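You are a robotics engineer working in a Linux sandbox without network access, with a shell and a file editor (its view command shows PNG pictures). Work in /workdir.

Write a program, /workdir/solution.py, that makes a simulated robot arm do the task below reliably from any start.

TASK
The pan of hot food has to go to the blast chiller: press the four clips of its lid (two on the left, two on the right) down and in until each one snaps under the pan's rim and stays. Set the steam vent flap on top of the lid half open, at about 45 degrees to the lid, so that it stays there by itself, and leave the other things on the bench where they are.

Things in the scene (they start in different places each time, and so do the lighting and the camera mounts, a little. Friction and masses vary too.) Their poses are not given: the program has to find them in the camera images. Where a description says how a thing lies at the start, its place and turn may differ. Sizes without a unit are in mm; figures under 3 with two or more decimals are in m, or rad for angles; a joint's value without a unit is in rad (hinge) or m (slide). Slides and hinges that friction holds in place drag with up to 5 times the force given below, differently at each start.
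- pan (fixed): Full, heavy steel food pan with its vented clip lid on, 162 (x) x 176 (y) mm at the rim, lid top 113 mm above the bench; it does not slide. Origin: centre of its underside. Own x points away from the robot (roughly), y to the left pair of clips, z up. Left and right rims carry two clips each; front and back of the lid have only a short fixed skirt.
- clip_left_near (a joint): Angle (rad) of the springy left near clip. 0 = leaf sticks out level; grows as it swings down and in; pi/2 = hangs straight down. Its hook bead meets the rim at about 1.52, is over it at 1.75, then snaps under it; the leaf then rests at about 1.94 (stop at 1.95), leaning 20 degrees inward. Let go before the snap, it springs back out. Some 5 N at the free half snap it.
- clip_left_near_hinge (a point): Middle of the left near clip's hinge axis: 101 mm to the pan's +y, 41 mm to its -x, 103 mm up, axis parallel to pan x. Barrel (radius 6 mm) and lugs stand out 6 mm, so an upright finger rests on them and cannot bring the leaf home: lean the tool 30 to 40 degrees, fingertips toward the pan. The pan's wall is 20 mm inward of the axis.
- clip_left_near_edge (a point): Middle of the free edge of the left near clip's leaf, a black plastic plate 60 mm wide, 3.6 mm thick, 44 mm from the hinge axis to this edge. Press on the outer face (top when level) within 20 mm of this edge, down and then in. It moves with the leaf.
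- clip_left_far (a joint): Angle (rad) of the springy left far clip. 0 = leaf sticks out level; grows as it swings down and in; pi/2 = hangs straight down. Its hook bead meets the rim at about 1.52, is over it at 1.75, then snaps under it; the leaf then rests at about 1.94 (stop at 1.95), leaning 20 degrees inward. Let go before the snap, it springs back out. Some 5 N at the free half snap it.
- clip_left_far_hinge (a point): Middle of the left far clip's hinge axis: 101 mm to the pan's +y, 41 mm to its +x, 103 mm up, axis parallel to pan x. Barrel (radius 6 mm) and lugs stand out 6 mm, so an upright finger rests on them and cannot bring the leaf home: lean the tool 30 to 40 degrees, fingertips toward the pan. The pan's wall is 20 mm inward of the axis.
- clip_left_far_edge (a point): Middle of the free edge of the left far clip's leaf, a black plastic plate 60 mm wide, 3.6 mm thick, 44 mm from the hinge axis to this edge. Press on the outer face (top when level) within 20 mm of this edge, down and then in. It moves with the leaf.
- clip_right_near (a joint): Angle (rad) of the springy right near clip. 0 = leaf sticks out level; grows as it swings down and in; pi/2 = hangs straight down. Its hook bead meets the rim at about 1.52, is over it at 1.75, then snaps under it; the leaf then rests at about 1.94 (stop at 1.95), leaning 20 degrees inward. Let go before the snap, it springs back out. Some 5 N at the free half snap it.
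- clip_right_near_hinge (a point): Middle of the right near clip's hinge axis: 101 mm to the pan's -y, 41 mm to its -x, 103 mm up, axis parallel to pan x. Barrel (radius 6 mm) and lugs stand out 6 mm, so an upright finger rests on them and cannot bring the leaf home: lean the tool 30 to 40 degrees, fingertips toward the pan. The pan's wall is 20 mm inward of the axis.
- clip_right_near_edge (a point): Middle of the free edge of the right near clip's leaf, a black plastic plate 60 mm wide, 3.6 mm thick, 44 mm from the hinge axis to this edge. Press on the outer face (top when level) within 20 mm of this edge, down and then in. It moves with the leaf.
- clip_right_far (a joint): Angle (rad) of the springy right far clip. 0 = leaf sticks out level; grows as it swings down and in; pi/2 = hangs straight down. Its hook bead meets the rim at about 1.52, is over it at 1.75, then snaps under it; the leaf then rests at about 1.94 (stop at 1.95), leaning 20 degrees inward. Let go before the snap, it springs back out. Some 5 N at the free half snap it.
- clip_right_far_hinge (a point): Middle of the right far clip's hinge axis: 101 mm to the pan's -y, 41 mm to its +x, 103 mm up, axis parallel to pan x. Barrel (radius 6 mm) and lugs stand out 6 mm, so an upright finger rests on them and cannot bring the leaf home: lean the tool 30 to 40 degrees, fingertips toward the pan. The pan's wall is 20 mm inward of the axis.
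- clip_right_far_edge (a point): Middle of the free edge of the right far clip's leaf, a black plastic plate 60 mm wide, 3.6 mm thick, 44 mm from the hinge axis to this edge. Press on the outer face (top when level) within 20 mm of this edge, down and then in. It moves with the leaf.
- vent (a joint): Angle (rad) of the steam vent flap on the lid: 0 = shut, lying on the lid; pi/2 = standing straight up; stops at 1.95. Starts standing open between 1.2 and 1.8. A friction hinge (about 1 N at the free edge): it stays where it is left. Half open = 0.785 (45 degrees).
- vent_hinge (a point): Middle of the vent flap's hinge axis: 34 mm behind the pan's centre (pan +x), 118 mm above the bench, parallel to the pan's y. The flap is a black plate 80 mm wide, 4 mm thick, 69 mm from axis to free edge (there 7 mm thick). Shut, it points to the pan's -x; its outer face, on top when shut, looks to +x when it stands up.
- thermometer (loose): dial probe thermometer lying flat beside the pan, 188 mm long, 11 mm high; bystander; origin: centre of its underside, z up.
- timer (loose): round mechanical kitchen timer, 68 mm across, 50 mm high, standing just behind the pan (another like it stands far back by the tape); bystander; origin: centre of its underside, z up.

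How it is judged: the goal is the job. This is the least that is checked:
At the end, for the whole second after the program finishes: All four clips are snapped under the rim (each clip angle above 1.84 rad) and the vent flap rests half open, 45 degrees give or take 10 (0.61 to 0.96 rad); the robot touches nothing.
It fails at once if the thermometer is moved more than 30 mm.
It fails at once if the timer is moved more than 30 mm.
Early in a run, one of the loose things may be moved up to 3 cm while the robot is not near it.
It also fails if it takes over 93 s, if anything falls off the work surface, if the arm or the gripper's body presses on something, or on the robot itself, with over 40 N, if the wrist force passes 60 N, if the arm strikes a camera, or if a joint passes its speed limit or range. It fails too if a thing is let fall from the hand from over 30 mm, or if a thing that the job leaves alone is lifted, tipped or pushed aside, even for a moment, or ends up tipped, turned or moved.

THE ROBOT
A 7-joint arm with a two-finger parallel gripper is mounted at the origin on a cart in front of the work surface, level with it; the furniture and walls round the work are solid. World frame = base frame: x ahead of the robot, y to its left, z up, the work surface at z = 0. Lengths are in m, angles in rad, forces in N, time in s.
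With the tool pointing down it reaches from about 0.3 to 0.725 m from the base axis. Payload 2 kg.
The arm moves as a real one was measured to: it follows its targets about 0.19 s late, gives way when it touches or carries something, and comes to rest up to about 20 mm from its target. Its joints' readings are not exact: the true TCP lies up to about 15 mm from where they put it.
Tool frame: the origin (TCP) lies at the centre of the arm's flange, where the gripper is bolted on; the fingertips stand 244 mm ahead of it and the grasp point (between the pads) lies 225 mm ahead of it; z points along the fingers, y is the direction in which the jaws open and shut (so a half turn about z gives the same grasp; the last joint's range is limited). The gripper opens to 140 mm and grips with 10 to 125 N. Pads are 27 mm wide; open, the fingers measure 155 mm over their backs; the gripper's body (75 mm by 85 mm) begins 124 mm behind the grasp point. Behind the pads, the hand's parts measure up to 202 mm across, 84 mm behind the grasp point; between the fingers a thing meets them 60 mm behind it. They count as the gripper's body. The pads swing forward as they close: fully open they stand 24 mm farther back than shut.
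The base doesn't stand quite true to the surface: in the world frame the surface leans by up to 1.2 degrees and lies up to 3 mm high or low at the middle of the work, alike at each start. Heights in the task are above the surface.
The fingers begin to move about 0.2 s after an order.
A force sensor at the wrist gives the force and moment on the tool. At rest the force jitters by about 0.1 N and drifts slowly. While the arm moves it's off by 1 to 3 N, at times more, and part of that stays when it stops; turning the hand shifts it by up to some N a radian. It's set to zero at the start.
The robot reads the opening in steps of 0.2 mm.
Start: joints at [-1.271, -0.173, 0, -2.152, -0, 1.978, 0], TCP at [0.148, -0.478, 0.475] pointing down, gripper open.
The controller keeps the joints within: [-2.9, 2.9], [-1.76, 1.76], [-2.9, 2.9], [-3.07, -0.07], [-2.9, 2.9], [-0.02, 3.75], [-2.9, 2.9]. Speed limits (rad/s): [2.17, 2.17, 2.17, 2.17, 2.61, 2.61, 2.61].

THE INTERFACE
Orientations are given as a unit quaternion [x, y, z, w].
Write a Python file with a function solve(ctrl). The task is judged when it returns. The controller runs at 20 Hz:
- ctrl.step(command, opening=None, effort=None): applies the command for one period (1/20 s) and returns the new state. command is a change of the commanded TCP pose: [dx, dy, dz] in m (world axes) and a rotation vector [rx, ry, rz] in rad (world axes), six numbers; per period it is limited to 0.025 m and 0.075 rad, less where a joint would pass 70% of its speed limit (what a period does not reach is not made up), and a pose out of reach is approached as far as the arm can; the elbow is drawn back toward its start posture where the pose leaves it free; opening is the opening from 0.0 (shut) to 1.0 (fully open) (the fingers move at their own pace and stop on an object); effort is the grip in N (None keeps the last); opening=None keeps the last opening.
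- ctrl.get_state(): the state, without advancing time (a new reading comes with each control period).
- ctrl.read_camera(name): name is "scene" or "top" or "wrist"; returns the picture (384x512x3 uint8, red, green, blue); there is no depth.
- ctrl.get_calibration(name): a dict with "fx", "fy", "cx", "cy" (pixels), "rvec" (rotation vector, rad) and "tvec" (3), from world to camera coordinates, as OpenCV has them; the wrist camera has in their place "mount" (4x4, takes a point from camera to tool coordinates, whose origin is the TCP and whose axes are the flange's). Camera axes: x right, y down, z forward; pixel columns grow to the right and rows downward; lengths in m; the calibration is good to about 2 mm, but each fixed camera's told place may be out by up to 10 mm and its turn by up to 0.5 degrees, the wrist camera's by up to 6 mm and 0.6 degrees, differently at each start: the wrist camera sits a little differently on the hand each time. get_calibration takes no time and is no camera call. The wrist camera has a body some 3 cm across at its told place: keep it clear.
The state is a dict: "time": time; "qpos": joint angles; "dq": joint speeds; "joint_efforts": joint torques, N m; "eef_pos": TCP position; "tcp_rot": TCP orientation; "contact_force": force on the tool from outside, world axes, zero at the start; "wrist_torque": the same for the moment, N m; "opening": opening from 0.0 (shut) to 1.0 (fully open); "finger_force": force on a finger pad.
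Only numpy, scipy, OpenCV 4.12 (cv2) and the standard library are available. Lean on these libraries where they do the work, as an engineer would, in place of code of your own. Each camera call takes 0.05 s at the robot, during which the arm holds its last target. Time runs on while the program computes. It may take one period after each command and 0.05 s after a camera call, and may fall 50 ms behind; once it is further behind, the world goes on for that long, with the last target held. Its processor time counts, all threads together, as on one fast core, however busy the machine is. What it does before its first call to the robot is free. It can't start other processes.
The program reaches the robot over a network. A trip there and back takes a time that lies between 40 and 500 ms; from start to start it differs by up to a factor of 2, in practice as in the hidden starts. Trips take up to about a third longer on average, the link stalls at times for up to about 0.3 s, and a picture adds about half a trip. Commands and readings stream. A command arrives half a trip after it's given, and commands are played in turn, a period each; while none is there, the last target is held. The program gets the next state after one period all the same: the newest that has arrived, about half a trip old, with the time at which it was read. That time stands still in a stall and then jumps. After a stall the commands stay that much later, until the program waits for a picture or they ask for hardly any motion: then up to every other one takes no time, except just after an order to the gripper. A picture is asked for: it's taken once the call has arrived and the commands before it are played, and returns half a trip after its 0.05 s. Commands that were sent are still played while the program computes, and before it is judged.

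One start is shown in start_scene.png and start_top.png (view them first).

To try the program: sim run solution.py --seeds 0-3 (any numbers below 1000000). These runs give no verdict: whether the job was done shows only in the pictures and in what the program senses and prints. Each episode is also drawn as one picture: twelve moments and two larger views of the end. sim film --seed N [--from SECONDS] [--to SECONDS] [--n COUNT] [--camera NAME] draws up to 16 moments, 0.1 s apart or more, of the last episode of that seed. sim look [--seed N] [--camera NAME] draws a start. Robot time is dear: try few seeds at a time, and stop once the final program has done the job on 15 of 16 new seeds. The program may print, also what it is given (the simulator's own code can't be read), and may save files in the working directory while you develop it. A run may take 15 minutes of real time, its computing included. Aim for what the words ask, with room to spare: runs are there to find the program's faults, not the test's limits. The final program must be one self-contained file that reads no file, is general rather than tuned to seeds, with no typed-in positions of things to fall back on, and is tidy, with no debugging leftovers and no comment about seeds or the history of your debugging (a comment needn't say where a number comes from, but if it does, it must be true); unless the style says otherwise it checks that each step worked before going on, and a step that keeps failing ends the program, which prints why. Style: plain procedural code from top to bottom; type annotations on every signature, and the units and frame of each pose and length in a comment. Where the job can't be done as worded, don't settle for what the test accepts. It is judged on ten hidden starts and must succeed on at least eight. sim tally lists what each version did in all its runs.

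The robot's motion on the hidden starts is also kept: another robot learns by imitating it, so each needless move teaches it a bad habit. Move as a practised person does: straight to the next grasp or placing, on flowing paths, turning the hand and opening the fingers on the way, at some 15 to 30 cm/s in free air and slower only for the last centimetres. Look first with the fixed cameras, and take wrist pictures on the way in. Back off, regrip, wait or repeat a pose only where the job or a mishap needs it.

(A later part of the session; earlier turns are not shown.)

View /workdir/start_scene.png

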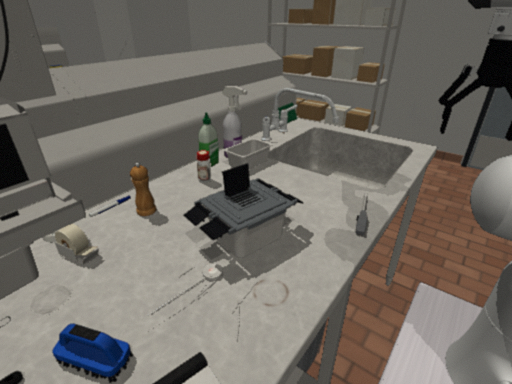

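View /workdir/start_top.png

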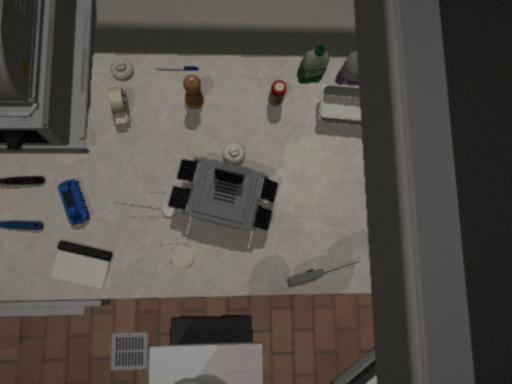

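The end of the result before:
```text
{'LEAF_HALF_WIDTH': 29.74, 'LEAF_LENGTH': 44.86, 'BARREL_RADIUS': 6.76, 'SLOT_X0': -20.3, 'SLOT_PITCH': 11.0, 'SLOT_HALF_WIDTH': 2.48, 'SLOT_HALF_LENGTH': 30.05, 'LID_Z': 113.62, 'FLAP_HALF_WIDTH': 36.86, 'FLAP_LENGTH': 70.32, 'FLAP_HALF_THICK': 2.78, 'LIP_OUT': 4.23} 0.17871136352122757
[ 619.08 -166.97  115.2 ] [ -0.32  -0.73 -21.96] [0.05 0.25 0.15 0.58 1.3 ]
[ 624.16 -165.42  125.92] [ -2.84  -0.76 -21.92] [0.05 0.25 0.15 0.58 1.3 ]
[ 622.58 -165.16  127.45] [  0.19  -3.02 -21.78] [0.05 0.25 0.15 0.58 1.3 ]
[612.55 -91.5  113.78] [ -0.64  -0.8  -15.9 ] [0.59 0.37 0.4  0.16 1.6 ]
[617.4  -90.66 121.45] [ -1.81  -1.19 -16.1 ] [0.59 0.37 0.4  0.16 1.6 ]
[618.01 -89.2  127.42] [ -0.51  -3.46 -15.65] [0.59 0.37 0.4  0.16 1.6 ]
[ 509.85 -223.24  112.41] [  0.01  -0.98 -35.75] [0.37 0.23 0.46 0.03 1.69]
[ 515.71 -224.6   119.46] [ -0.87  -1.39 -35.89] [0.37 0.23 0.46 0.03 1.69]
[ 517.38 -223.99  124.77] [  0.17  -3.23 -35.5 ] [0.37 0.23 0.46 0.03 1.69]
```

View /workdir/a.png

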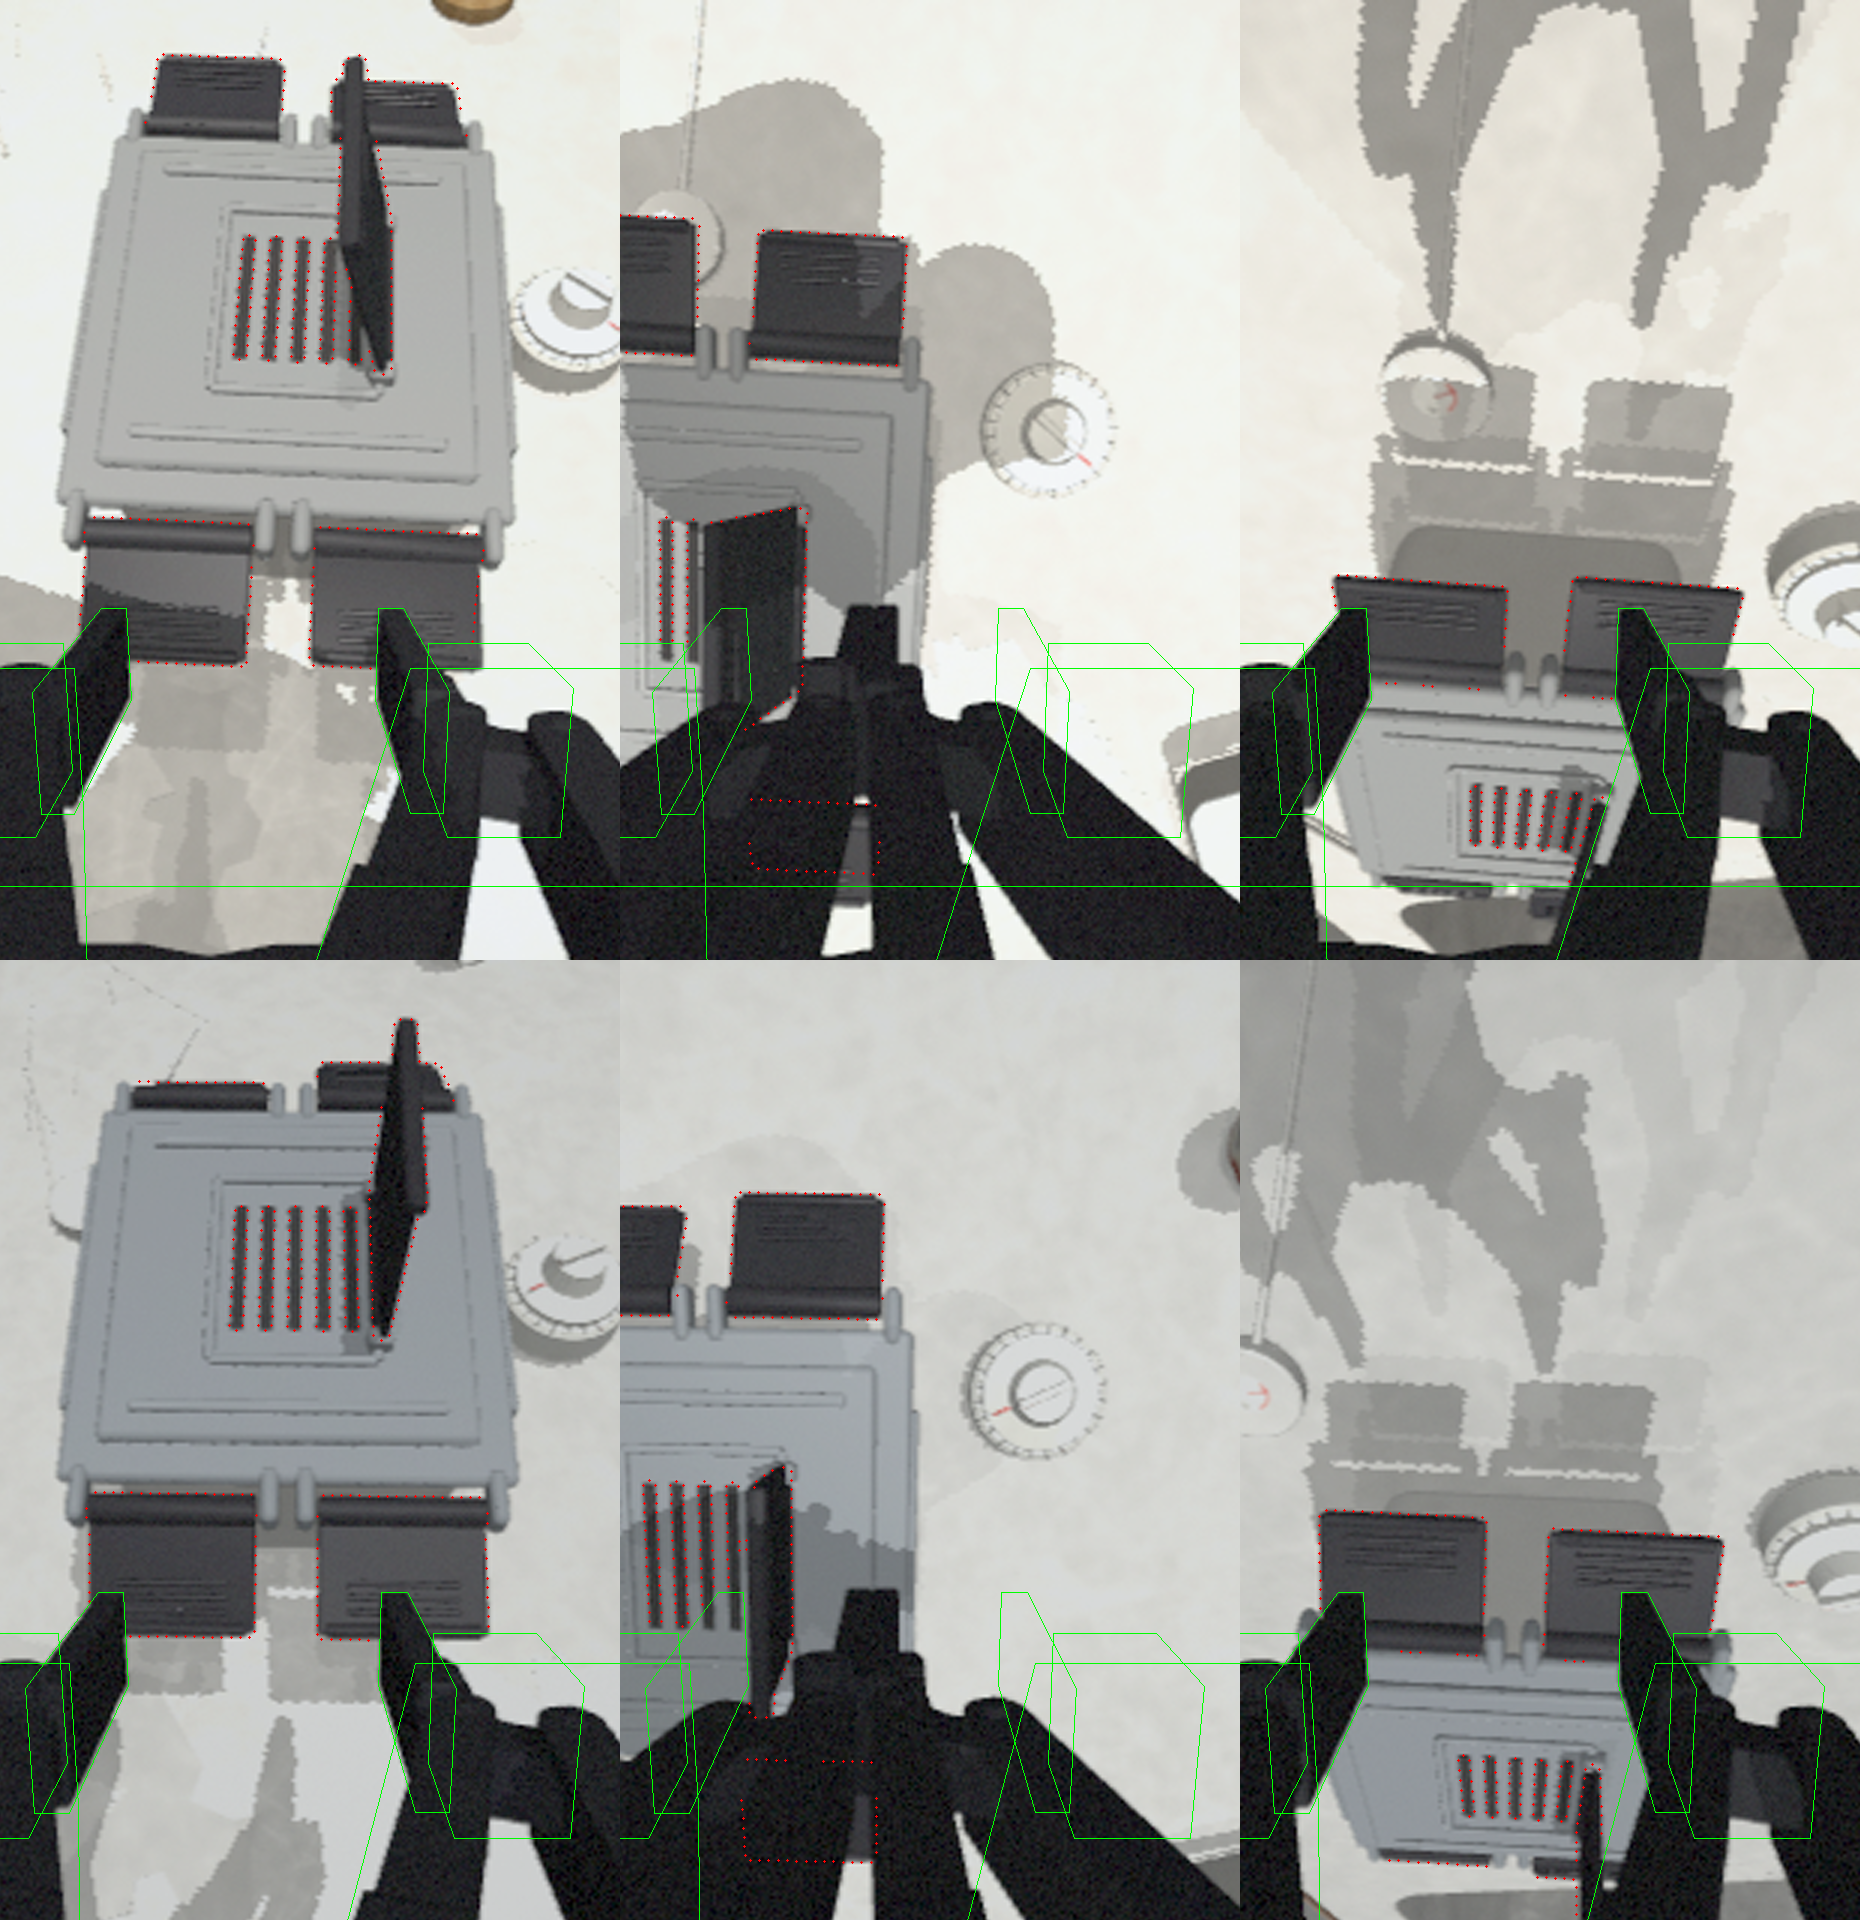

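```bash
cd /workdir; cat > t3.py <<'E'
from t import *
L=pickle.load(open(sorted(glob.glob('d/ex*'))[0],'rb'))
ref=np.array([p+Rotation.from_quat(q).apply([0,0,.24]) for p,q,s in L['log']]);me=np.array([transform(tool(s),np.array([0,0,.24])) for p,q,s in L['log']])
for d in range(3,11):print(d,np.abs(me[d:]-ref[:-d]).mean()*1000)
for i in range(6,len(ref),4):print(i,round(L['log'][i][2]['time'],2),ref[i]*1000,(me[i]-ref[i-6])*1000,np.degrees((Rotation.from_quat(L['log'][i][2]['tcp_rot'])*Rotation.from_quat(L['log'][i-6][1]).inv()).as_rotvec()),L['log'][i][2]['contact_force'])
E
python3 t3.py
```

```text
3 8.963256531959066
4 7.118090196225987
5 5.600474963736234
6 4.694013445017606
7 5.248815270310452
8 7.141606472061518
9 9.226751788446217
10 11.377726215920836
6 0.92 [ 165.26 -469.68  230.3 ] [-0.38 -0.17  0.04] [-0.03  0.    0.03] [-0.07 -0.21 -0.17]
10 1.12 [ 189.09 -459.76  226.3 ] [-4.78 -1.99 -0.68] [-0.53  0.03  0.77] [-1.32 -0.73  0.8 ]
14 1.32 [ 220.61 -446.63  221.  ] [-5.   -0.9  -3.77] [-1.02 -0.13  1.03] [-0.35  0.53  0.08]
18 1.52 [ 257.99 -431.05  214.71] [-4.15  1.05 -4.47] [-1.2  -0.23  1.13] [ 0.21 -0.76  0.09]
22 1.72 [ 299.42 -413.77  207.71] [-3.98  1.38 -4.1 ] [-1.36 -0.36  1.15] [-0.1  -0.45  0.64]
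26 1.92 [ 343.1  -395.53  200.32] [-4.11  1.39 -4.31] [-1.46 -0.46  1.13] [ 0.59 -0.35  0.52]
30 2.12 [ 387.21 -377.1   192.84] [-4.31  1.3  -4.7 ] [-1.55 -0.55  1.09] [ 0.33 -0.98  0.3 ]
34 2.32 [ 429.95 -359.23  185.57] [-4.65  1.05 -5.14] [-1.64 -0.6   1.04] [ 0.05 -1.13  0.13]
38 2.52 [ 469.53 -342.66  178.82] [-5.1   0.67 -5.7 ] [-1.71 -0.61  0.98] [ 0.23 -1.31  0.34]
42 2.72 [ 504.13 -328.16  172.92] [-5.59  0.19 -6.39] [-1.77 -0.58  0.93] [ 0.31 -0.85  0.49]
46 2.92 [ 531.96 -316.48  168.16] [-6.08 -0.39 -7.14] [-1.83 -0.52  0.9 ] [ 1.02 -1.45  0.07]
50 3.12 [ 551.22 -308.4   164.86] [-6.6  -1.06 -7.87] [-1.87 -0.43  0.9 ] [ 0.21 -1.82  0.25]
54 3.32 [ 560.1  -304.67  163.34] [-7.21 -1.72 -8.43] [-1.87 -0.32  0.94] [ 0.31 -1.82  0.99]
58 3.52 [ 560.49 -304.51  163.28] [-7.54 -2.81 -8.95] [-1.89 -0.23  0.98] [ 0.79 -1.12 -0.25]
62 3.68 [ 560.49 -304.51  163.28] [-6.89 -3.97 -9.36] [-1.89 -0.22  0.92] [ 0.53 -1.43  0.21]
66 3.92 [ 560.49 -304.51  163.28] [-6.14 -4.64 -8.54] [-1.89 -0.23  0.82] [ 0.17 -1.89  0.25]
70 4.74 [ 561.24 -302.45  165.45] [-6.04 -4.72 -8.27] [-1.89 -0.23  0.81] [ 0.32 -1.64  0.42]
74 4.94 [ 564.07 -294.68  173.67] [-5.68 -4.59 -8.25] [-1.8  -0.24  0.77] [-0.23 -1.69  0.2 ]
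78 5.14 [ 568.11 -283.58  185.4 ] [ -2.1   -3.67 -10.12] [-0.35 -0.58  0.72] [ 0.55 -1.79 -0.11]
82 5.34 [ 572.39 -271.81  197.81] [ 2.41 -1.74 -7.67] [ 0.95 -0.64  1.02] [ 0.55 -1.11 -0.89]
86 5.54 [ 575.95 -262.02  208.11] [ 6.04 -1.17 -3.03] [ 1.13 -0.53  1.27] [ 1.09 -1.27  0.11]
90 5.74 [ 577.82 -256.89  213.5 ] [ 6.52  0.79 -1.29] [ 1.18 -0.4   1.4 ] [ 0.84 -0.28  0.51]
94 5.94 [ 582.78 -253.33  214.64] [ 5.71  2.53 -1.01] [ 1.3  -0.35  1.45] [ 0.49 -0.17  0.41]
98 6.14 [ 601.19 -240.77  217.96] [ 5.05  3.22 -1.07] [ 1.1  -0.23  1.39] [ 0.48 -1.21  0.37]
102 6.34 [ 627.48 -222.84  222.68] [-0.53  0.62 -5.73] [1.07 0.07 1.18] [ 0.16 -2.07 -0.21]
106 6.54 [ 655.33 -203.82  227.65] [-6.8   4.56 -5.99] [0.83 0.48 1.28] [ 0.73 -1.32 -0.81]
110 6.74 [ 678.47 -188.03  231.75] [-7.36  8.3  -0.69] [ 0.27 -0.06  1.36] [-0.12 -1.1   1.03]
114 6.94 [ 690.6  -179.75  233.9 ] [-5.32  9.17 -1.15] [ 0.27 -0.71  1.45] [ 1.12  0.73 -0.4 ]
118 7.14 [ 691.18 -179.36  234.  ] [-4.9   8.73 -3.83] [ 0.66 -0.67  1.48] [ 1.1   0.29 -0.15]
122 7.34 [ 691.18 -179.36  234.  ] [-1.6   7.26 -5.49] [ 0.72 -0.62  1.39] [ 0.72  0.21 -0.01]
126 7.54 [ 691.18 -179.36  234.  ] [-1.3   1.37 -5.02] [ 0.4  -0.52  0.97] [ 0.68 -0.22  0.09]
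130 8.36 [ 689.58 -173.69  233.57] [-1.44 -0.95 -4.17] [-0.13 -0.42  0.86] [ 0.7   0.06 -0.04]
134 8.56 [ 683.55 -152.22  231.93] [-1.   -0.46 -4.25] [-0.13 -0.41  0.96] [ 1.04 -0.49 -0.23]
138 8.76 [ 674.95 -121.58  229.58] [ 5.27 -0.82 -4.11] [ 0.63 -0.62  1.08] [ 1.25 -1.81  0.9 ]
142 8.96 [665.83 -89.11 227.05] [12.67  2.71 -7.59] [ 0.92 -0.49  1.24] [ 1.27 -0.52  0.5 ]
146 9.16 [658.25 -62.15 224.93] [13.65  8.22 -8.89] [ 1.05 -0.2   1.39] [1.05 0.25 0.52]
150 9.36 [654.28 -48.02 223.81] [11.35 10.56 -8.1 ] [ 1.2  -0.04  1.43] [1.49 1.33 0.18]
154 9.56 [654.84 -45.29 221.17] [ 8.75 10.27 -7.35] [ 1.34 -0.02  1.41] [ 1.04  1.31 -0.4 ]
158 9.76 [657.67 -37.5  211.34] [ 7.21  8.68 -6.33] [1.13 0.01 1.32] [ 1.54  0.6  -0.05]
162 9.96 [661.72 -26.39 197.32] [ 2.48  2.37 -2.51] [1.23 0.02 1.11] [ 1.07 -0.24  0.06]
166 10.16 [666.   -14.62 182.44] [-4.13  2.03 -4.02] [1.38 0.29 1.17] [ 0.87  0.28 -0.26]
170 10.36 [669.56  -4.85 170.07] [-6.95  3.79 -6.04] [1.46 0.53 1.27] [ 0.91  0.77 -0.57]
174 10.56 [671.42   0.26 163.58] [-7.39  3.78 -7.27] [1.56 0.7  1.26] [ 1.01  0.62 -0.64]
178 10.76 [671.51   0.51 163.28] [-6.24  3.45 -8.45] [1.59 0.77 1.22] [ 1.62  1.4  -1.03]
182 10.96 [671.51   0.51 163.28] [-3.06  2.62 -9.16] [1.15 0.61 1.16] [ 1.39  1.13 -0.95]
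186 11.16 [671.51   0.51 163.28] [-0.7  -0.47 -6.  ] [0.65 0.24 0.93] [ 1.54  0.84 -0.99]
```

```bash
cd /workdir; cat > solution.py <<'E'
"""Snap the four lid clips of the food pan shut and set its vent flap half open.

The hand stays half open, jaws along the pan's x, so that one finger presses each clip
of a pair. It shuts the right pair, pushes the flap on its way over the lid, and shuts
the left pair. The top camera finds the pan; wrist pictures place it relative to the
fingers and check each step.

Units are m, rad, N and s. A pose is a 4x4 matrix; "a_in_b" takes points from frame a
to frame b. Frames: world (robot base), tool (flange), tip (the tool's axes, midway
between the fingertips), camera, and pan (origin under its centre, x away from the
robot, y to the left clips, z up).
"""
from typing import Any, Callable, Optional

import cv2
import numpy as np
from scipy.interpolate import PchipInterpolator
from scipy.ndimage import map_coordinates
from scipy.optimize import least_squares
from scipy.spatial.transform import Rotation

cv2.setNumThreads(1)

# The pan (m, pan frame). Its joints are listed in this order: left near, left far,
# right near and right far clip, then the vent flap.
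LEFT, RIGHT = 1, -1  # sign of a pair's y
PAIR = {LEFT: [0, 1], RIGHT: [2, 3]}
VENT = 4
CLIP_X, CLIP_Y, CLIP_Z = 0.041, 0.101, 0.103  # middle of a clip's hinge
LEAF_HALF_WIDTH, LEAF_LENGTH, LEAF_HALF_THICK = 0.030, 0.044, 0.0018
BARREL_RADIUS = 0.006
VENT_X, VENT_Z = 0.034, 0.118  # the flap's hinge
FLAP_HALF_WIDTH, FLAP_LENGTH, FLAP_HALF_THICK = 0.038, 0.069, 0.002
LIP_START, LIP_OUT = 0.063, 0.004  # the flap's thick edge: from the axis, out of its plane
LID_HALF_X, LID_HALF_Y, LID_Z = 0.083, 0.090, 0.113
SLOT_X0, SLOT_PITCH, SLOT_HALF_WIDTH, SLOT_HALF_LENGTH = -0.0203, 0.011, 0.0024, 0.030

# Joint angles (rad).
CLIP_LOOSE, CLIP_SNAPPED = 0.3, 1.94
CLIP_CAUGHT = 1.5  # a released clip that stays beyond this is under the rim
VENT_UPRIGHT, VENT_GOAL, VENT_TOLERANCE = 1.5, 0.785, 0.09

# The hand (m, tool frame).
STROKE, PAD_HALF_WIDTH, PAD_THICK = 0.140, 0.0135, 0.007
OPENING = 0.5  # share of the stroke that puts a finger on each clip of a pair
HALF_GAP = OPENING * STROKE / 2
TIP_Z_OPEN, TIP_Z = 0.220, 0.2395  # fingertips when fully open, and at OPENING
POINTING_DOWN = Rotation.from_matrix([[0, -1, 0], [-1, 0, 0], [0, 0, -1]])  # tool in pan

# Motion.
PERIOD = 0.05  # s
FREE_SPEED, NEAR_SPEED, PRESS_SPEED = 0.28, 0.09, 0.035  # m/s at the tip
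ACCELERATION = 0.7  # m/s^2
TURN_LENGTH = 0.2  # m of path that a turn of 1 rad counts as
TRIM_GAIN = 1.6  # 1/s
CLIP_RADIUS, VENT_RADIUS = 0.031, 0.054  # m from the hinge axis to where a finger pushes
HOME_FORCE, MAX_FORCE = 16.0, 28.0  # N
ATTEMPTS = 3

# How a part of a model shows in a picture.
BLACK, GREY, HAND = 1, 2, 3  # its outline is fitted / lighter, hides others / black, hides others
MIN_FIT = 0.55  # share of a model's outline that has to lie on edges

Parts = list[np.ndarray]  # convex solids (m) or shapes (pixels) as their corners, hindmost first
Waypoint = tuple[np.ndarray, float]  # tip_in_pan, and the speed (m/s) to pass it with


class StepFailed(Exception):
    """A step of the job could not be done."""


# ---------------------------------------------------------------- geometry

def make_pose(rotation: Rotation, position: Any) -> np.ndarray:
    """The pose with this rotation and position (m)."""
    pose = np.eye(4)
    pose[:3, :3], pose[:3, 3] = rotation.as_matrix(), position
    return pose


def transform(pose: np.ndarray, points: Any) -> np.ndarray:
    """Points (m) taken through a pose."""
    return np.asarray(points) @ pose[:3, :3].T + pose[:3, 3]


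def difference(pose: np.ndarray, origin: np.ndarray) -> np.ndarray:
    """Shift (m) and rotation vector (rad) from `origin` to `pose`, in their parent's axes."""
    turn = Rotation.from_matrix(pose[:3, :3] @ origin[:3, :3].T)
    return np.r_[pose[:3, 3] - origin[:3, 3], turn.as_rotvec()]


def displaced(origin: np.ndarray, change: np.ndarray) -> np.ndarray:
    """The pose whose `difference` from `origin` is `change`."""
    turn = Rotation.from_rotvec(change[3:]) * Rotation.from_matrix(origin[:3, :3])
    return make_pose(turn, origin[:3, 3] + change[:3])


def project(points: np.ndarray, lens: dict) -> np.ndarray:
    """Pixels of points (m, camera frame)."""
    return points[..., :2] / points[..., 2:] * (lens["fx"], lens["fy"]) + (lens["cx"], lens["cy"])


def box(xs: Any, ys: Any, zs: Any) -> np.ndarray:
    """Every combination of these coordinates (m): the corners of a box."""
    return np.array([(x, y, z) for x in xs for y in ys for z in zs])


def span(half: float) -> tuple[float, float]:
    """Limits (m) at this distance either side of zero."""
    return -half, half


# ---------------------------------------------------------------- models (m)

TIP_IN_TOOL = make_pose(Rotation.identity(), (0, 0, TIP_Z))
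LID_CENTRE = np.array([0, 0, LID_Z])  # pan frame
# Leaf, barrel and flap are given about their hinges at angle 0, the others in the pan frame.
LEAF = box(span(LEAF_HALF_WIDTH), (0, LEAF_LENGTH), span(LEAF_HALF_THICK))
BARREL = np.array([(x, BARREL_RADIUS * np.cos(a), BARREL_RADIUS * np.sin(a))
                   for x in span(LEAF_HALF_WIDTH) for a in np.arange(12) * np.pi / 6])
FLAP = [box((0, -FLAP_LENGTH), span(FLAP_HALF_WIDTH), span(FLAP_HALF_THICK)),
        box((-LIP_START, -FLAP_LENGTH), span(FLAP_HALF_WIDTH), (-FLAP_HALF_THICK, LIP_OUT))]
LID = box(span(LID_HALF_X), span(LID_HALF_Y), (CLIP_Z, LID_Z - 0.003))
SLOTS = [box(span(SLOT_HALF_WIDTH), span(SLOT_HALF_LENGTH), (LID_Z,)) + (SLOT_X0 + i * SLOT_PITCH, 0, 0)
         for i in range(5)]
PAN_SHADES = [BLACK] * 8 + [GREY] + [BLACK] * 7
JOINT_PARTS = ([0], [1], [2], [3], [14, 15])  # the parts that each joint moves


def pan_parts(joints: np.ndarray) -> Parts:
    """Four leaves, four barrels, the lid, five slots, the flap and its lip (m, pan frame)."""
    leaves, barrels = [], []
    for angle, (side, end) in zip(joints, ((LEFT, -1), (LEFT, 1), (RIGHT, -1), (RIGHT, 1))):
        hinge = (end * CLIP_X, side * CLIP_Y, CLIP_Z)
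        c, s = np.cos(angle), np.sin(angle)
        leaves.append(LEAF @ [[1, 0, 0], [0, side * c, -s], [0, side * s, c]] + hinge)
        barrels.append(BARREL + hinge)
    c, s = np.cos(joints[VENT]), np.sin(joints[VENT])
    flap = [part @ [[c, 0, -s], [0, 1, 0], [s, 0, c]] + (VENT_X, 0, VENT_Z) for part in FLAP]
    return leaves + barrels + [LID] + SLOTS + flap


def hand_parts(half_gap: float, tip_z: float) -> Parts:
    """The two pads, then hulls round the rest of the hand (m, tool frame)."""
    pad = box(span(PAD_HALF_WIDTH), (half_gap, half_gap + PAD_THICK), (tip_z - 0.065, tip_z))
    knuckle = box(span(0.016), (half_gap + 0.007, half_gap + 0.030), (tip_z - 0.070, tip_z - 0.040))
    links = np.vstack([box(span(0.016), (half_gap + 0.002, half_gap + 0.055), (tip_z - 0.058,)),
                       box(span(0.020), (0.012, 0.075), (0.080,))])
    palm = box((-0.016, 0.038), span(0.060), (0.060, 0.096))
    return [part * (1, side, 1) for part in (pad, knuckle, links) for side in (1, -1)] + [palm]


# ---------------------------------------------------------------- vision

def log_grey(picture: np.ndarray) -> np.ndarray:
    """Log brightness, in which an edge is about as strong in shadow as in full light."""
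    grey = cv2.cvtColor(picture, cv2.COLOR_RGB2GRAY).astype(np.float32)
    return np.log(cv2.GaussianBlur(grey, (0, 0), 0.6) + 15)


def lookup(image: np.ndarray, pixels: np.ndarray, order: int = 1) -> np.ndarray:
    """The image's values at these pixels."""
    return map_coordinates(image, (pixels[..., 1], pixels[..., 0]), order=order, mode="nearest")


def find_pan(picture: np.ndarray, lens: dict) -> tuple[np.ndarray, float]:
    """A rough pan_in_world from the top picture, and how well it matches (-1 to 1)."""
    cell, half = 0.004, 44  # m per cell of the plan view; cells from the pan's centre
    world_in_camera = make_pose(Rotation.from_rotvec(lens["rvec"]), lens["tvec"])
    xs, ys = np.arange(0.15, 0.95, cell), np.arange(-0.60, 0.45, cell)  # m, world
    pixels = project(transform(world_in_camera, box(xs, ys, (CLIP_Z,))), lens)
    plan = lookup(log_grey(picture), pixels).reshape(len(xs), len(ys))
    ahead, left = np.mgrid[-half:half + 1, -half:half + 1] * cell
    matches = []
    for yaw in np.radians(np.arange(-60, 61, 2.5)):
        x = ahead * np.cos(yaw) + left * np.sin(yaw)  # m, pan frame
        y = np.abs(left * np.cos(yaw) - ahead * np.sin(yaw))
        template = np.zeros(x.shape, np.float32)
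        template[(np.abs(x) < LID_HALF_X) & (y < CLIP_Y)] = -0.3
        template[(np.abs(np.abs(x) - CLIP_X) < LEAF_HALF_WIDTH) & (np.abs(y - CLIP_Y - 0.018) < 0.022)] = -1
        template[(np.abs(x - VENT_X) < 0.01) & (y < FLAP_HALF_WIDTH)] = -1
        _, score, _, (column, row) = cv2.minMaxLoc(cv2.matchTemplate(plan, template, cv2.TM_CCOEFF_NORMED))
        matches.append((score, xs[row + half], ys[column + half], yaw))
    score, x, y, yaw = max(matches)
    return make_pose(Rotation.from_euler("z", yaw), (x, y, 0)), score


def paint(shapes: Parts, size: tuple) -> tuple[np.ndarray, list[np.ndarray]]:
    """Which shape shows at each pixel (counted from 1), and which corners make its outline."""
    labels = np.zeros(size, np.uint8)
    hulls = [cv2.convexHull(shape.astype(np.float32), returnPoints=False).ravel() for shape in shapes]
    for label, (shape, hull) in enumerate(zip(shapes, hulls), 1):
        cv2.fillConvexPoly(labels, np.round(shape[hull] * 16).astype(np.int32), label, shift=4)
    return labels, hulls


def outline(shapes: Parts, shades: list[int], size: tuple) -> tuple[np.ndarray, np.ndarray, np.ndarray]:
    """Points, about 3 pixels apart, where a black shape should meet something lighter.

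    Returns for each point its shape, its weights on the stacked corners of all shapes,
    and the outward normal.
    """
    labels, hulls = paint(shapes, size)
    corners = np.vstack(shapes)
    offsets = np.cumsum([0] + [len(shape) for shape in shapes])
    rings = [hull + offset for hull, offset, shade in zip(hulls, offsets, shades) if shade == BLACK]
    first = np.concatenate(rings)
    second = np.concatenate([np.roll(ring, -1) for ring in rings])
    counts = (np.linalg.norm(corners[second] - corners[first], axis=1) / 3).astype(int)
    along = np.concatenate([(np.arange(n) + 0.5) / max(n, 1) for n in counts])
    first, second = np.repeat(first, counts), np.repeat(second, counts)
    owner = np.searchsorted(offsets, first, side="right") - 1
    edges = corners[second] - corners[first]
    normals = edges[:, ::-1] * (1, -1) / np.linalg.norm(edges, axis=1, keepdims=True)
    points = corners[first] + along[:, None] * edges

    seen = np.all((points > 4) & (points < np.array(size[::-1]) - 5), axis=1)
    seen &= lookup(labels, points - normals, 0) == owner + 1
    seen &= np.array([GREY] + shades)[lookup(labels, points + 2 * normals, 0)] == GREY
    weights = np.zeros((len(points), len(corners)))
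    rows = np.arange(len(points))
    weights[rows, first], weights[rows, second] = 1 - along, along
    return owner[seen], weights[seen], normals[seen]


def find_edges(image: np.ndarray, points: np.ndarray, normals: np.ndarray, reach: float) -> np.ndarray:
    """Distance (pixels) along each normal to a dark-to-light edge within reach, else NaN."""
    steps = np.arange(-reach, reach + 0.1, 0.25)
    inner, outer = (lookup(image, points[:, None] + (steps + offset)[:, None] * normals[:, None])
                    for offset in (-0.75, 0.75))
    contrast = outer - inner
    rough = steps[np.argmax(contrast * (1 - 0.5 * (steps / reach) ** 2), axis=1)]
    # Log contrast peaks on an edge's dark side; the plain difference centres it.
    rise = (np.exp(outer) - np.exp(inner)) * (np.abs(steps - rough[:, None]) <= 1)
    return np.where(contrast.max(axis=1) > 0.12, steps[np.argmax(rise, axis=1)], np.nan)


def align(image: np.ndarray, draw: Callable[[np.ndarray], Parts], shades: list[int], guess: np.ndarray,
          spread: np.ndarray, reaches: tuple) -> tuple[np.ndarray, float]:
    """Fit the parameters from which `draw` makes pixel shapes to the image's edges.

    `spread` says how far each parameter may be from the guess; edges are sought within
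    each of `reaches` (pixels) in turn. Also returns the share of the outline that fits.
    """
    values, share = guess, 0.0
    for reach in reaches:
        shapes = draw(values)
        corners = np.vstack(shapes)
        _, weights, normals = outline(shapes, shades, image.shape)
        gaps = find_edges(image, weights @ corners, normals, reach)
        found = np.isfinite(gaps)
        if found.sum() < 20:
            return values, 0.0
        slopes = np.stack([np.vstack(draw(values + 0.01 * d)) - corners for d in np.diag(spread)], axis=-1) / 0.01
        moves = np.einsum("nk,nkp->np", normals, np.tensordot(weights, slopes, 1))[found]
        system = np.vstack([moves, np.eye(len(guess))])
        wanted = np.r_[gaps[found], (guess - values) / spread]
        fit = least_squares(lambda x: system @ x - wanted, np.zeros(len(guess)), jac=lambda x: system.copy(),
                            loss="cauchy", f_scale=max(0.6, reach / 4), max_nfev=12)
        values = values + fit.x * spread
        share = np.sum(np.abs(fit.fun[:len(moves)]) < 1.2) / len(found)
    return values, float(share)


def best_slide(image: np.ndarray, shapes: Parts, shades: list[int]) -> np.ndarray:
    """The shift (pixels) that best lays the pan's shapes on the image's dark areas."""
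    reach, window = 44, (61, 61)  # pixels
    hand = np.array([GREY] + shades)[paint(shapes, image.shape)[0]] == HAND
    free = cv2.erode((~hand).astype(np.float32), np.ones((5, 5)))
    detail = free * (image - cv2.blur(image * free, window) / (cv2.blur(free, window) + 1e-6))
    tones = np.array([0] + [-1 if shade == BLACK else -0.3 for shade in PAN_SHADES], np.float32)
    template = tones[paint(shapes[:len(PAN_SHADES)], image.shape)[0]]
    match = cv2.matchTemplate(np.pad(detail, reach), template - cv2.blur(template, window), cv2.TM_CCORR)
    return np.array(cv2.minMaxLoc(match)[3]) - reach


def scan_joints(image: np.ndarray, draw: Callable[[np.ndarray], Parts], shades: list[int],
                expected: np.ndarray) -> np.ndarray:
    """The angle (rad) at which each joint's outline shows best; the expected one if it is hidden."""
    angles = np.linspace(0.05, 1.95, 28)
    scores = []
    for angle in angles:
        shapes = draw(np.full(len(expected), angle))
        owner, weights, normals = outline(shapes, shades, image.shape)
        points = weights @ np.vstack(shapes)
        contrast = lookup(image, points + 3 * normals) - lookup(image, points - 2.5 * normals)
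        votes = np.minimum(contrast, 0.9) - 0.3
        scores.append([votes[np.isin(owner, parts)].sum() for parts in JOINT_PARTS])
    return np.where(np.max(scores, axis=0) > 2, angles[np.argmax(scores, axis=0)], expected)


def fit_mount(picture: np.ndarray, lens: dict) -> tuple[np.ndarray, float]:
    """camera_in_tool that puts the fully open fingertips where the wrist picture shows them."""
    tool_in_camera = np.linalg.inv(lens["mount"])
    parts = hand_parts(STROKE / 2, TIP_Z_OPEN)

    def draw(shift: np.ndarray) -> Parts:
        """The hand with the camera shifted (m, tool frame)."""
        return [project(transform(tool_in_camera, part - shift), lens) for part in parts]

    shades = [BLACK] * 2 + [HAND] * (len(parts) - 2)
    shift, share = align(log_grey(picture), draw, shades, np.zeros(3), np.full(3, 0.005), (14, 8, 3, 2))
    return make_pose(Rotation.identity(), shift) @ lens["mount"], share


def fit_pan(picture: np.ndarray, lens: dict, pan_in_tool: np.ndarray,
            joints: np.ndarray) -> tuple[np.ndarray, np.ndarray, float]:
    """Correct pan_in_tool and the joint angles (rad) from a wrist picture; also the share that fits."""
    image = log_grey(picture)
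    tool_in_camera = np.linalg.inv(lens["mount"])
    hand = [project(transform(tool_in_camera, part), lens) for part in hand_parts(HALF_GAP, TIP_Z)]
    shades = PAN_SHADES + [HAND] * len(hand)

    def moved(values: np.ndarray) -> np.ndarray:
        """pan_in_tool after a shift (m) and a turn about the lid's centre (rad), both in the pan frame."""
        turn = Rotation.from_rotvec(values[3:6])
        return pan_in_tool @ make_pose(turn, values[:3] + LID_CENTRE - turn.apply(LID_CENTRE))

    def draw(values: np.ndarray) -> Parts:
        """The pan for a shift, a turn and five joint angles, behind the hand."""
        parts = pan_parts(values[6:])
        pixels = project(transform(tool_in_camera @ moved(values), np.vstack(parts)), lens)
        return np.split(pixels, np.cumsum([len(part) for part in parts[:-1]])) + hand

    values = np.r_[np.zeros(6), joints]
    probes = project(transform(tool_in_camera @ pan_in_tool, LID_CENTRE + 0.01 * np.eye(3, k=-1)), lens)
    pixels_per_metre = (probes[1:] - probes[0]).T / 0.01  # for a shift along the pan's x and y
    values[:2] = np.linalg.solve(pixels_per_metre, best_slide(image, draw(values), shades))
    spread = np.array([0.01] * 3 + [0.015, 0.015, 0.05] + [0.2] * 5)
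    values, _ = align(image, draw, shades, values, spread, (6, 4))
    values[3:5] = 0
    values[6:] = scan_joints(image, lambda angles: draw(np.r_[values[:6], angles]), shades, joints)
    values, share = align(image, draw, shades, values, spread, (5, 3, 2))
    return moved(values), values[6:], share


# ---------------------------------------------------------------- sensing

def tool_in_world(state: dict) -> np.ndarray:
    """The tool's pose as the robot reads it."""
    return make_pose(Rotation.from_quat(state["tcp_rot"]), state["eef_pos"])


def survey(ctrl: Any) -> dict:
    """Look round from the start pose and return what the steps of the job share.

    lens: the wrist camera's calibration; pan: pan_in_world; joints: the pan's joint
    angles (rad); aim: the tip_in_world last asked for; trim: what is added to the aim so
    that the arm gets there (m and rad, world axes); target: the commanded tool_in_world.
    """
    start = tool_in_world(ctrl.get_state())
    for _ in range(ATTEMPTS):
        pan, score = find_pan(ctrl.read_camera("top"), ctrl.get_calibration("top"))
        if score > 0.5:
            break
    else:
        raise StepFailed("the top camera does not show the pan")
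    lens = ctrl.get_calibration("wrist")
    for _ in range(ATTEMPTS):
        mount, share = fit_mount(ctrl.read_camera("wrist"), lens)
        if share > MIN_FIT:
            break
    else:
        raise StepFailed("the wrist camera does not show the fingertips")
    return {"lens": {**lens, "mount": mount}, "pan": pan, "joints": np.array([CLIP_LOOSE] * 4 + [VENT_UPRIGHT]),
            "aim": start @ TIP_IN_TOOL, "trim": np.zeros(6), "target": start}


def look(ctrl: Any, job: dict) -> None:
    """Update the pan's pose and joint angles from a wrist picture."""
    for _ in range(ATTEMPTS):
        picture = ctrl.read_camera("wrist")
        tool = tool_in_world(ctrl.get_state())
        pan_in_tool, joints, share = fit_pan(picture, job["lens"], np.linalg.inv(tool) @ job["pan"], job["joints"])
        if share > MIN_FIT:
            job["pan"], job["joints"] = tool @ pan_in_tool, joints
            return
    raise StepFailed("the wrist picture does not match the pan")


def finger_in_pan(job: dict, state: dict, point: tuple) -> np.ndarray:
    """Where a point of the hand (m, tip frame) is now (m, pan frame)."""
    return transform(np.linalg.inv(job["pan"]) @ tool_in_world(state) @ TIP_IN_TOOL, point)


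# ---------------------------------------------------------------- motion

def plan_path(job: dict, waypoints: list[Waypoint]) -> tuple[PchipInterpolator, np.ndarray, np.ndarray]:
    """A smooth path from the present aim through the waypoints, from rest to rest.

    Returns the `difference` from that aim (world axes) as a function of the distance
    gone (m), a fine grid of such distances, and the speed (m/s) at each.
    """
    knots = np.array([np.zeros(6)] + [difference(job["pan"] @ pose, job["aim"]) for pose, _ in waypoints])
    chords = np.linalg.norm(np.diff(knots, axis=0) * np.repeat([1, TURN_LENGTH], 3), axis=1)
    gone = np.r_[0, np.cumsum(chords + 1e-6)]
    grid = np.linspace(0, gone[-1], 300)
    limits = [speed for _, speed in waypoints]
    speeds = np.interp(grid, gone, limits[:1] + limits)
    speeds = np.minimum(speeds, np.sqrt(2 * ACCELERATION * np.minimum(grid, gone[-1] - grid)) + 0.02)
    return PchipInterpolator(gone, knots), grid, speeds


def move(ctrl: Any, job: dict, waypoints: list[Waypoint], pace: Optional[Callable[[dict], float]] = None) -> None:
    """Take the tip through the waypoints.

    `pace` makes it a working stroke: it turns the robot's state into a speed limit (m/s),
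    zero ending the stroke, and the tip is steered back wherever it strays from the path.
    """
    curve, grid, speeds = plan_path(job, waypoints)
    track, origin = curve(grid), job["aim"]
    state = ctrl.get_state()
    gone, last_time = 0.0, state["time"]
    while gone < grid[-1]:
        speed = np.interp(gone, grid, speeds)
        if pace is None:
            job["trim"] *= 0.93
        else:
            speed = min(speed, pace(state))
            if speed <= 0:
                return
            if state["time"] > last_time:
                # The nearest point of the path is the reference, as the arm always runs late.
                errors = track[grid <= gone] - difference(tool_in_world(state) @ TIP_IN_TOOL, origin)
                error = errors[np.argmin(np.linalg.norm(errors[:, :3], axis=1))]
                job["trim"] = np.clip(job["trim"] + TRIM_GAIN * PERIOD * error, *span(np.repeat([0.025, 0.1], 3)))
            last_time = state["time"]
        gone = min(gone + speed * PERIOD, grid[-1])
        job["aim"] = displaced(origin, curve(gone))
        target = displaced(job["aim"], job["trim"]) @ np.linalg.inv(TIP_IN_TOOL)
        state = ctrl.step(difference(target, job["target"]), opening=OPENING)
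        job["target"] = target


# ---------------------------------------------------------------- clips

def clip_pose(side: int, out: float, up: float, lean: float) -> np.ndarray:
    """tip_in_pan with the fingertips' inner corners `out` and `up` (m) of a pair's hinge axis.

    The fingers lean toward the pan by `lean` (rad).
    """
    turn = Rotation.from_euler("x", -side * lean) * POINTING_DOWN
    corner = np.array([0, side * (CLIP_Y + out), CLIP_Z + up])
    return make_pose(turn, corner - turn.apply([side * PAD_HALF_WIDTH, 0, 0]))


def above_clips(side: int) -> Waypoint:
    """Where the wrist camera looks at a pair of clips and the stroke begins."""
    return clip_pose(side, 0.033, 0.042, 0.33), FREE_SPEED


def press_clips(ctrl: Any, job: dict, side: int) -> None:
    """Swing a pair of leaves down about their hinges, then push them in until they are home."""
    # The lean grows as the leaves swing in, which keeps the wrist within reach.
    path = [(clip_pose(side, CLIP_RADIUS * np.cos(angle), -CLIP_RADIUS * np.sin(angle), lean), speed)
            for angle, lean, speed in ((-0.1, 0.38, 0.14), (0.4, 0.43, NEAR_SPEED), (0.8, 0.48, NEAR_SPEED),
                                       (1.2, 0.53, NEAR_SPEED), (1.57, 0.57, 0.06))]
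    path += [(clip_pose(side, out, -CLIP_RADIUS, 0.57), PRESS_SPEED) for out in (-0.015, -0.055)]
    outward = side * job["pan"][:3, 1]  # world axes
    unloaded = ctrl.get_state()["contact_force"]

    def pace(state: dict) -> float:
        """Stop once the leaves stand firm beyond the snap, or if anything else blocks the hand."""
        force = state["contact_force"] - unloaded
        corner = finger_in_pan(job, state, (side * PAD_HALF_WIDTH, 0, 0))
        home = side * corner[1] < CLIP_Y - 0.006 and force @ outward > HOME_FORCE
        return 0.0 if home or np.linalg.norm(force) > MAX_FORCE else FREE_SPEED

    move(ctrl, job, path, pace)
    job["joints"][PAIR[side]] = CLIP_SNAPPED


def shut_pair(ctrl: Any, job: dict, side: int, way_on: list[Waypoint]) -> None:
    """From `above_clips`, snap a pair shut, leave along `way_on` and check it from there."""
    way_out = [(clip_pose(side, 0.012, -0.022, 0.55), 0.15), (clip_pose(side, 0.032, 0.012, 0.45), 0.2)]
    for attempt in range(ATTEMPTS):
        if attempt:
            move(ctrl, job, way_on[-2::-1] + [above_clips(side)])
        look(ctrl, job)
        press_clips(ctrl, job, side)
        move(ctrl, job, way_out + way_on)
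        look(ctrl, job)
        if np.all(job["joints"][PAIR[side]] > CLIP_CAUGHT):
            return
    raise StepFailed(f"the {'left' if side == LEFT else 'right'} clips do not stay shut")


# ---------------------------------------------------------------- vent

def vent_pose(x: float, y: float, z: float, lean: float = 0.0) -> np.ndarray:
    """tip_in_pan with the inner edge of the far fingertip at x, y, z (m, pan frame).

    The fingers lean toward the pan's +y by `lean` (rad).
    """
    return make_pose(Rotation.from_euler("x", lean) * POINTING_DOWN, (x - HALF_GAP, y, z))


def on_flap(angle: float, radius: float, clearance: float) -> tuple[float, float]:
    """x and z (m, pan frame) of a point `clearance` off the flap's outer face, `radius` from its axis."""
    out = FLAP_HALF_THICK + clearance
    return (VENT_X - radius * np.cos(angle) + out * np.sin(angle),
            VENT_Z + radius * np.sin(angle) + out * np.cos(angle))


def way_to_vent(angle: float) -> list[Waypoint]:
    """From the right clips to just beside the flap, which stands at `angle` (rad)."""
    x, _ = on_flap(angle, FLAP_LENGTH, 0.020)
    return [(vent_pose((x + HALF_GAP) / 2, -0.115, 0.175, 0.28), FREE_SPEED),
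            (vent_pose(x, -0.055, 0.198, 0.12), FREE_SPEED)]


def push_flap(ctrl: Any, job: dict) -> None:
    """With the flap between the fingers, lead it down its arc with the far one."""
    start = job["joints"][VENT]
    x, z = on_flap(start, VENT_RADIUS + 0.004, 0.015)
    path = [(vent_pose(x, -0.015, z), 0.14)]
    for angle in np.linspace(start - 0.1, VENT_GOAL - 0.45, 6):
        x, z = on_flap(angle, VENT_RADIUS, 0.0)
        path.append((vent_pose(x, 0, z), NEAR_SPEED))
    unloaded = ctrl.get_state()["contact_force"]

    def pace(state: dict) -> float:
        """Slow down as the fingertip nears the half open flap, and stop a little short: the arm runs on."""
        x, _, z = finger_in_pan(job, state, (0, -HALF_GAP, 0)) - (VENT_X, 0, VENT_Z)
        to_go = (x + z) * np.sin(VENT_GOAL) - FLAP_HALF_THICK  # m, square to that flap's face
        if to_go < 0.004 or np.linalg.norm(state["contact_force"] - unloaded) > MAX_FORCE:
            return 0.0
        return max(1.6 * to_go - 0.008, 0.012)

    move(ctrl, job, path, pace)
    job["joints"][VENT] = VENT_GOAL


def set_vent(ctrl: Any, job: dict) -> None:
    """From the end of `way_to_vent`, set the flap half open and check it from just above."""
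    x, z = on_flap(VENT_GOAL, VENT_RADIUS, 0.012)
    way_out = [(vent_pose(x, 0, z), 0.12), (vent_pose(x + 0.012, 0.008, z + 0.025), 0.2)]
    for _ in range(ATTEMPTS):
        push_flap(ctrl, job)
        move(ctrl, job, way_out)
        look(ctrl, job)
        if job["joints"][VENT] < VENT_GOAL + VENT_TOLERANCE:
            return
    raise StepFailed("the vent flap does not come down to half open")


# ---------------------------------------------------------------- the job

def solve(ctrl: Any) -> None:
    """Right clips, vent flap, left clips."""
    try:
        job = survey(ctrl)
        move(ctrl, job, [above_clips(RIGHT)])
        look(ctrl, job)
        shut_pair(ctrl, job, RIGHT, way_to_vent(job["joints"][VENT]))
        set_vent(ctrl, job)
        vent = job["joints"][VENT]
        move(ctrl, job, [(vent_pose(0.028, 0.075, 0.185, -0.15), FREE_SPEED), above_clips(LEFT)])
        look(ctrl, job)
        shut_pair(ctrl, job, LEFT, [above_clips(LEFT)])
        print(f"Done: the four clips are shut and the vent flap is at {np.degrees(vent):.0f} degrees.")
    except StepFailed as failure:
        print(f"Stopped: {failure}.")
E
python3 - <<'E'
s=open('solution.py').read()
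s=s.replace("""[above_clips(side)])
        look(ctrl, job)
        press_clips""","""[above_clips(side)])
            look(ctrl, job)
        press_clips""")
open('solution.py','w').write(s)
E
cat > hook.py <<'E'

import pickle as _pk, time as _t
_solve=solve; _look=look; _move=move; _L={'ev':[],'log':[],'looks':[]}
class _C:
    def __init__(s,c): s.c=c
    def __getattr__(s,n): return getattr(s.c,n)
    def read_camera(s,n):
        im=s.c.read_camera(n); _L['ev'].append((n,im,s.c.get_state())); return im
    def step(s,*a,**k):
        st=s.c.step(*a,**k); j=_L['job']; _L['log'].append((_L['seg'],st,j['aim'].copy(),j['trim'].copy(),j['pan'].copy())); return st
def look(ctrl,job):
    p0,j0=job['pan'].copy(),job['joints'].copy()
    try: _look(ctrl,job)
    finally: _L['looks'].append((_L['ev'][-1][1],_L['ev'][-1][2],p0,j0,job['pan'].copy(),job['joints'].copy(),job['lens']))
    print('t%.1f'%ctrl.get_state()['time'],'shift',np.round((transform(job['pan'],LID_CENTRE)-transform(p0,LID_CENTRE))*1000).tolist(),job['joints'].round(2).tolist())
def move(ctrl,job,*a):
    _L['job']=job;_L['seg']=_L.get('seg',-1)+1;_move(ctrl,job,*a)
def solve(ctrl):
    try:
        _solve(_C(ctrl)); print('end',ctrl.get_state()['time'])
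        for n in('scene','top'): _L[n]=ctrl.read_camera(n); _L[n+'_c']=ctrl.get_calibration(n)
        _L['wrist_c']=ctrl.get_calibration('wrist')
    finally:
        n='r_%d'%int(_t.time()*1000); print(n); _pk.dump(_L,open('/workdir/d/%s.pkl'%n,'wb'))
E
cat solution.py hook.py > dev.py; sim run dev.py --seeds 6
```

```text
seed 6: ran (30.28 s, 0.72 s of it while the program computed)
  peaks (forces smoothed over 0.04 s; joint_speed as a share of its limit): {'wrist_N': 25.8, 'joint_speed': 0.35}
  printed:
    t3.0 shift [25.0, 0.0, -0.0] [0.3, 0.3, 0.3, 0.16, 1.58]
    t7.4 shift [-12.0, 11.0, 9.0] [0.54, 0.34, 1.97, 1.46, 1.61]
    t8.4 shift [-21.0, -37.0, -14.0] [0.55, 0.45, 1.75, 1.74, 1.6]
    t13.1 shift [19.0, 36.0, 13.0] [0.55, 0.34, 1.67, 1.66, 1.6]
    t18.1 shift [3.0, -15.0, 16.0] [0.51, 0.29, 1.67, 1.66, 0.87]
    t19.2 shift [3.0, 27.0, -20.0] [1.07, 1.07, 1.67, 1.66, 0.89]
    t23.4 shift [-13.0, -47.0, 34.0] [0.43, 2.12, 1.67, 1.66, 0.89]
    t24.2 shift [1.0, 7.0, -13.0] [0.42, 0.34, 1.67, 1.66, 0.86]
    t28.5 shift [15.0, 58.0, 6.0] [1.97, 1.95, 0.26, 0.33, 0.92]
    Done: the four clips are shut and the vent flap is at 50 degrees.
    end 28.4583
    r_1799215103218
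seed 6 drawn, picture: /workdir/pics/film_12_6.png
1 run
```

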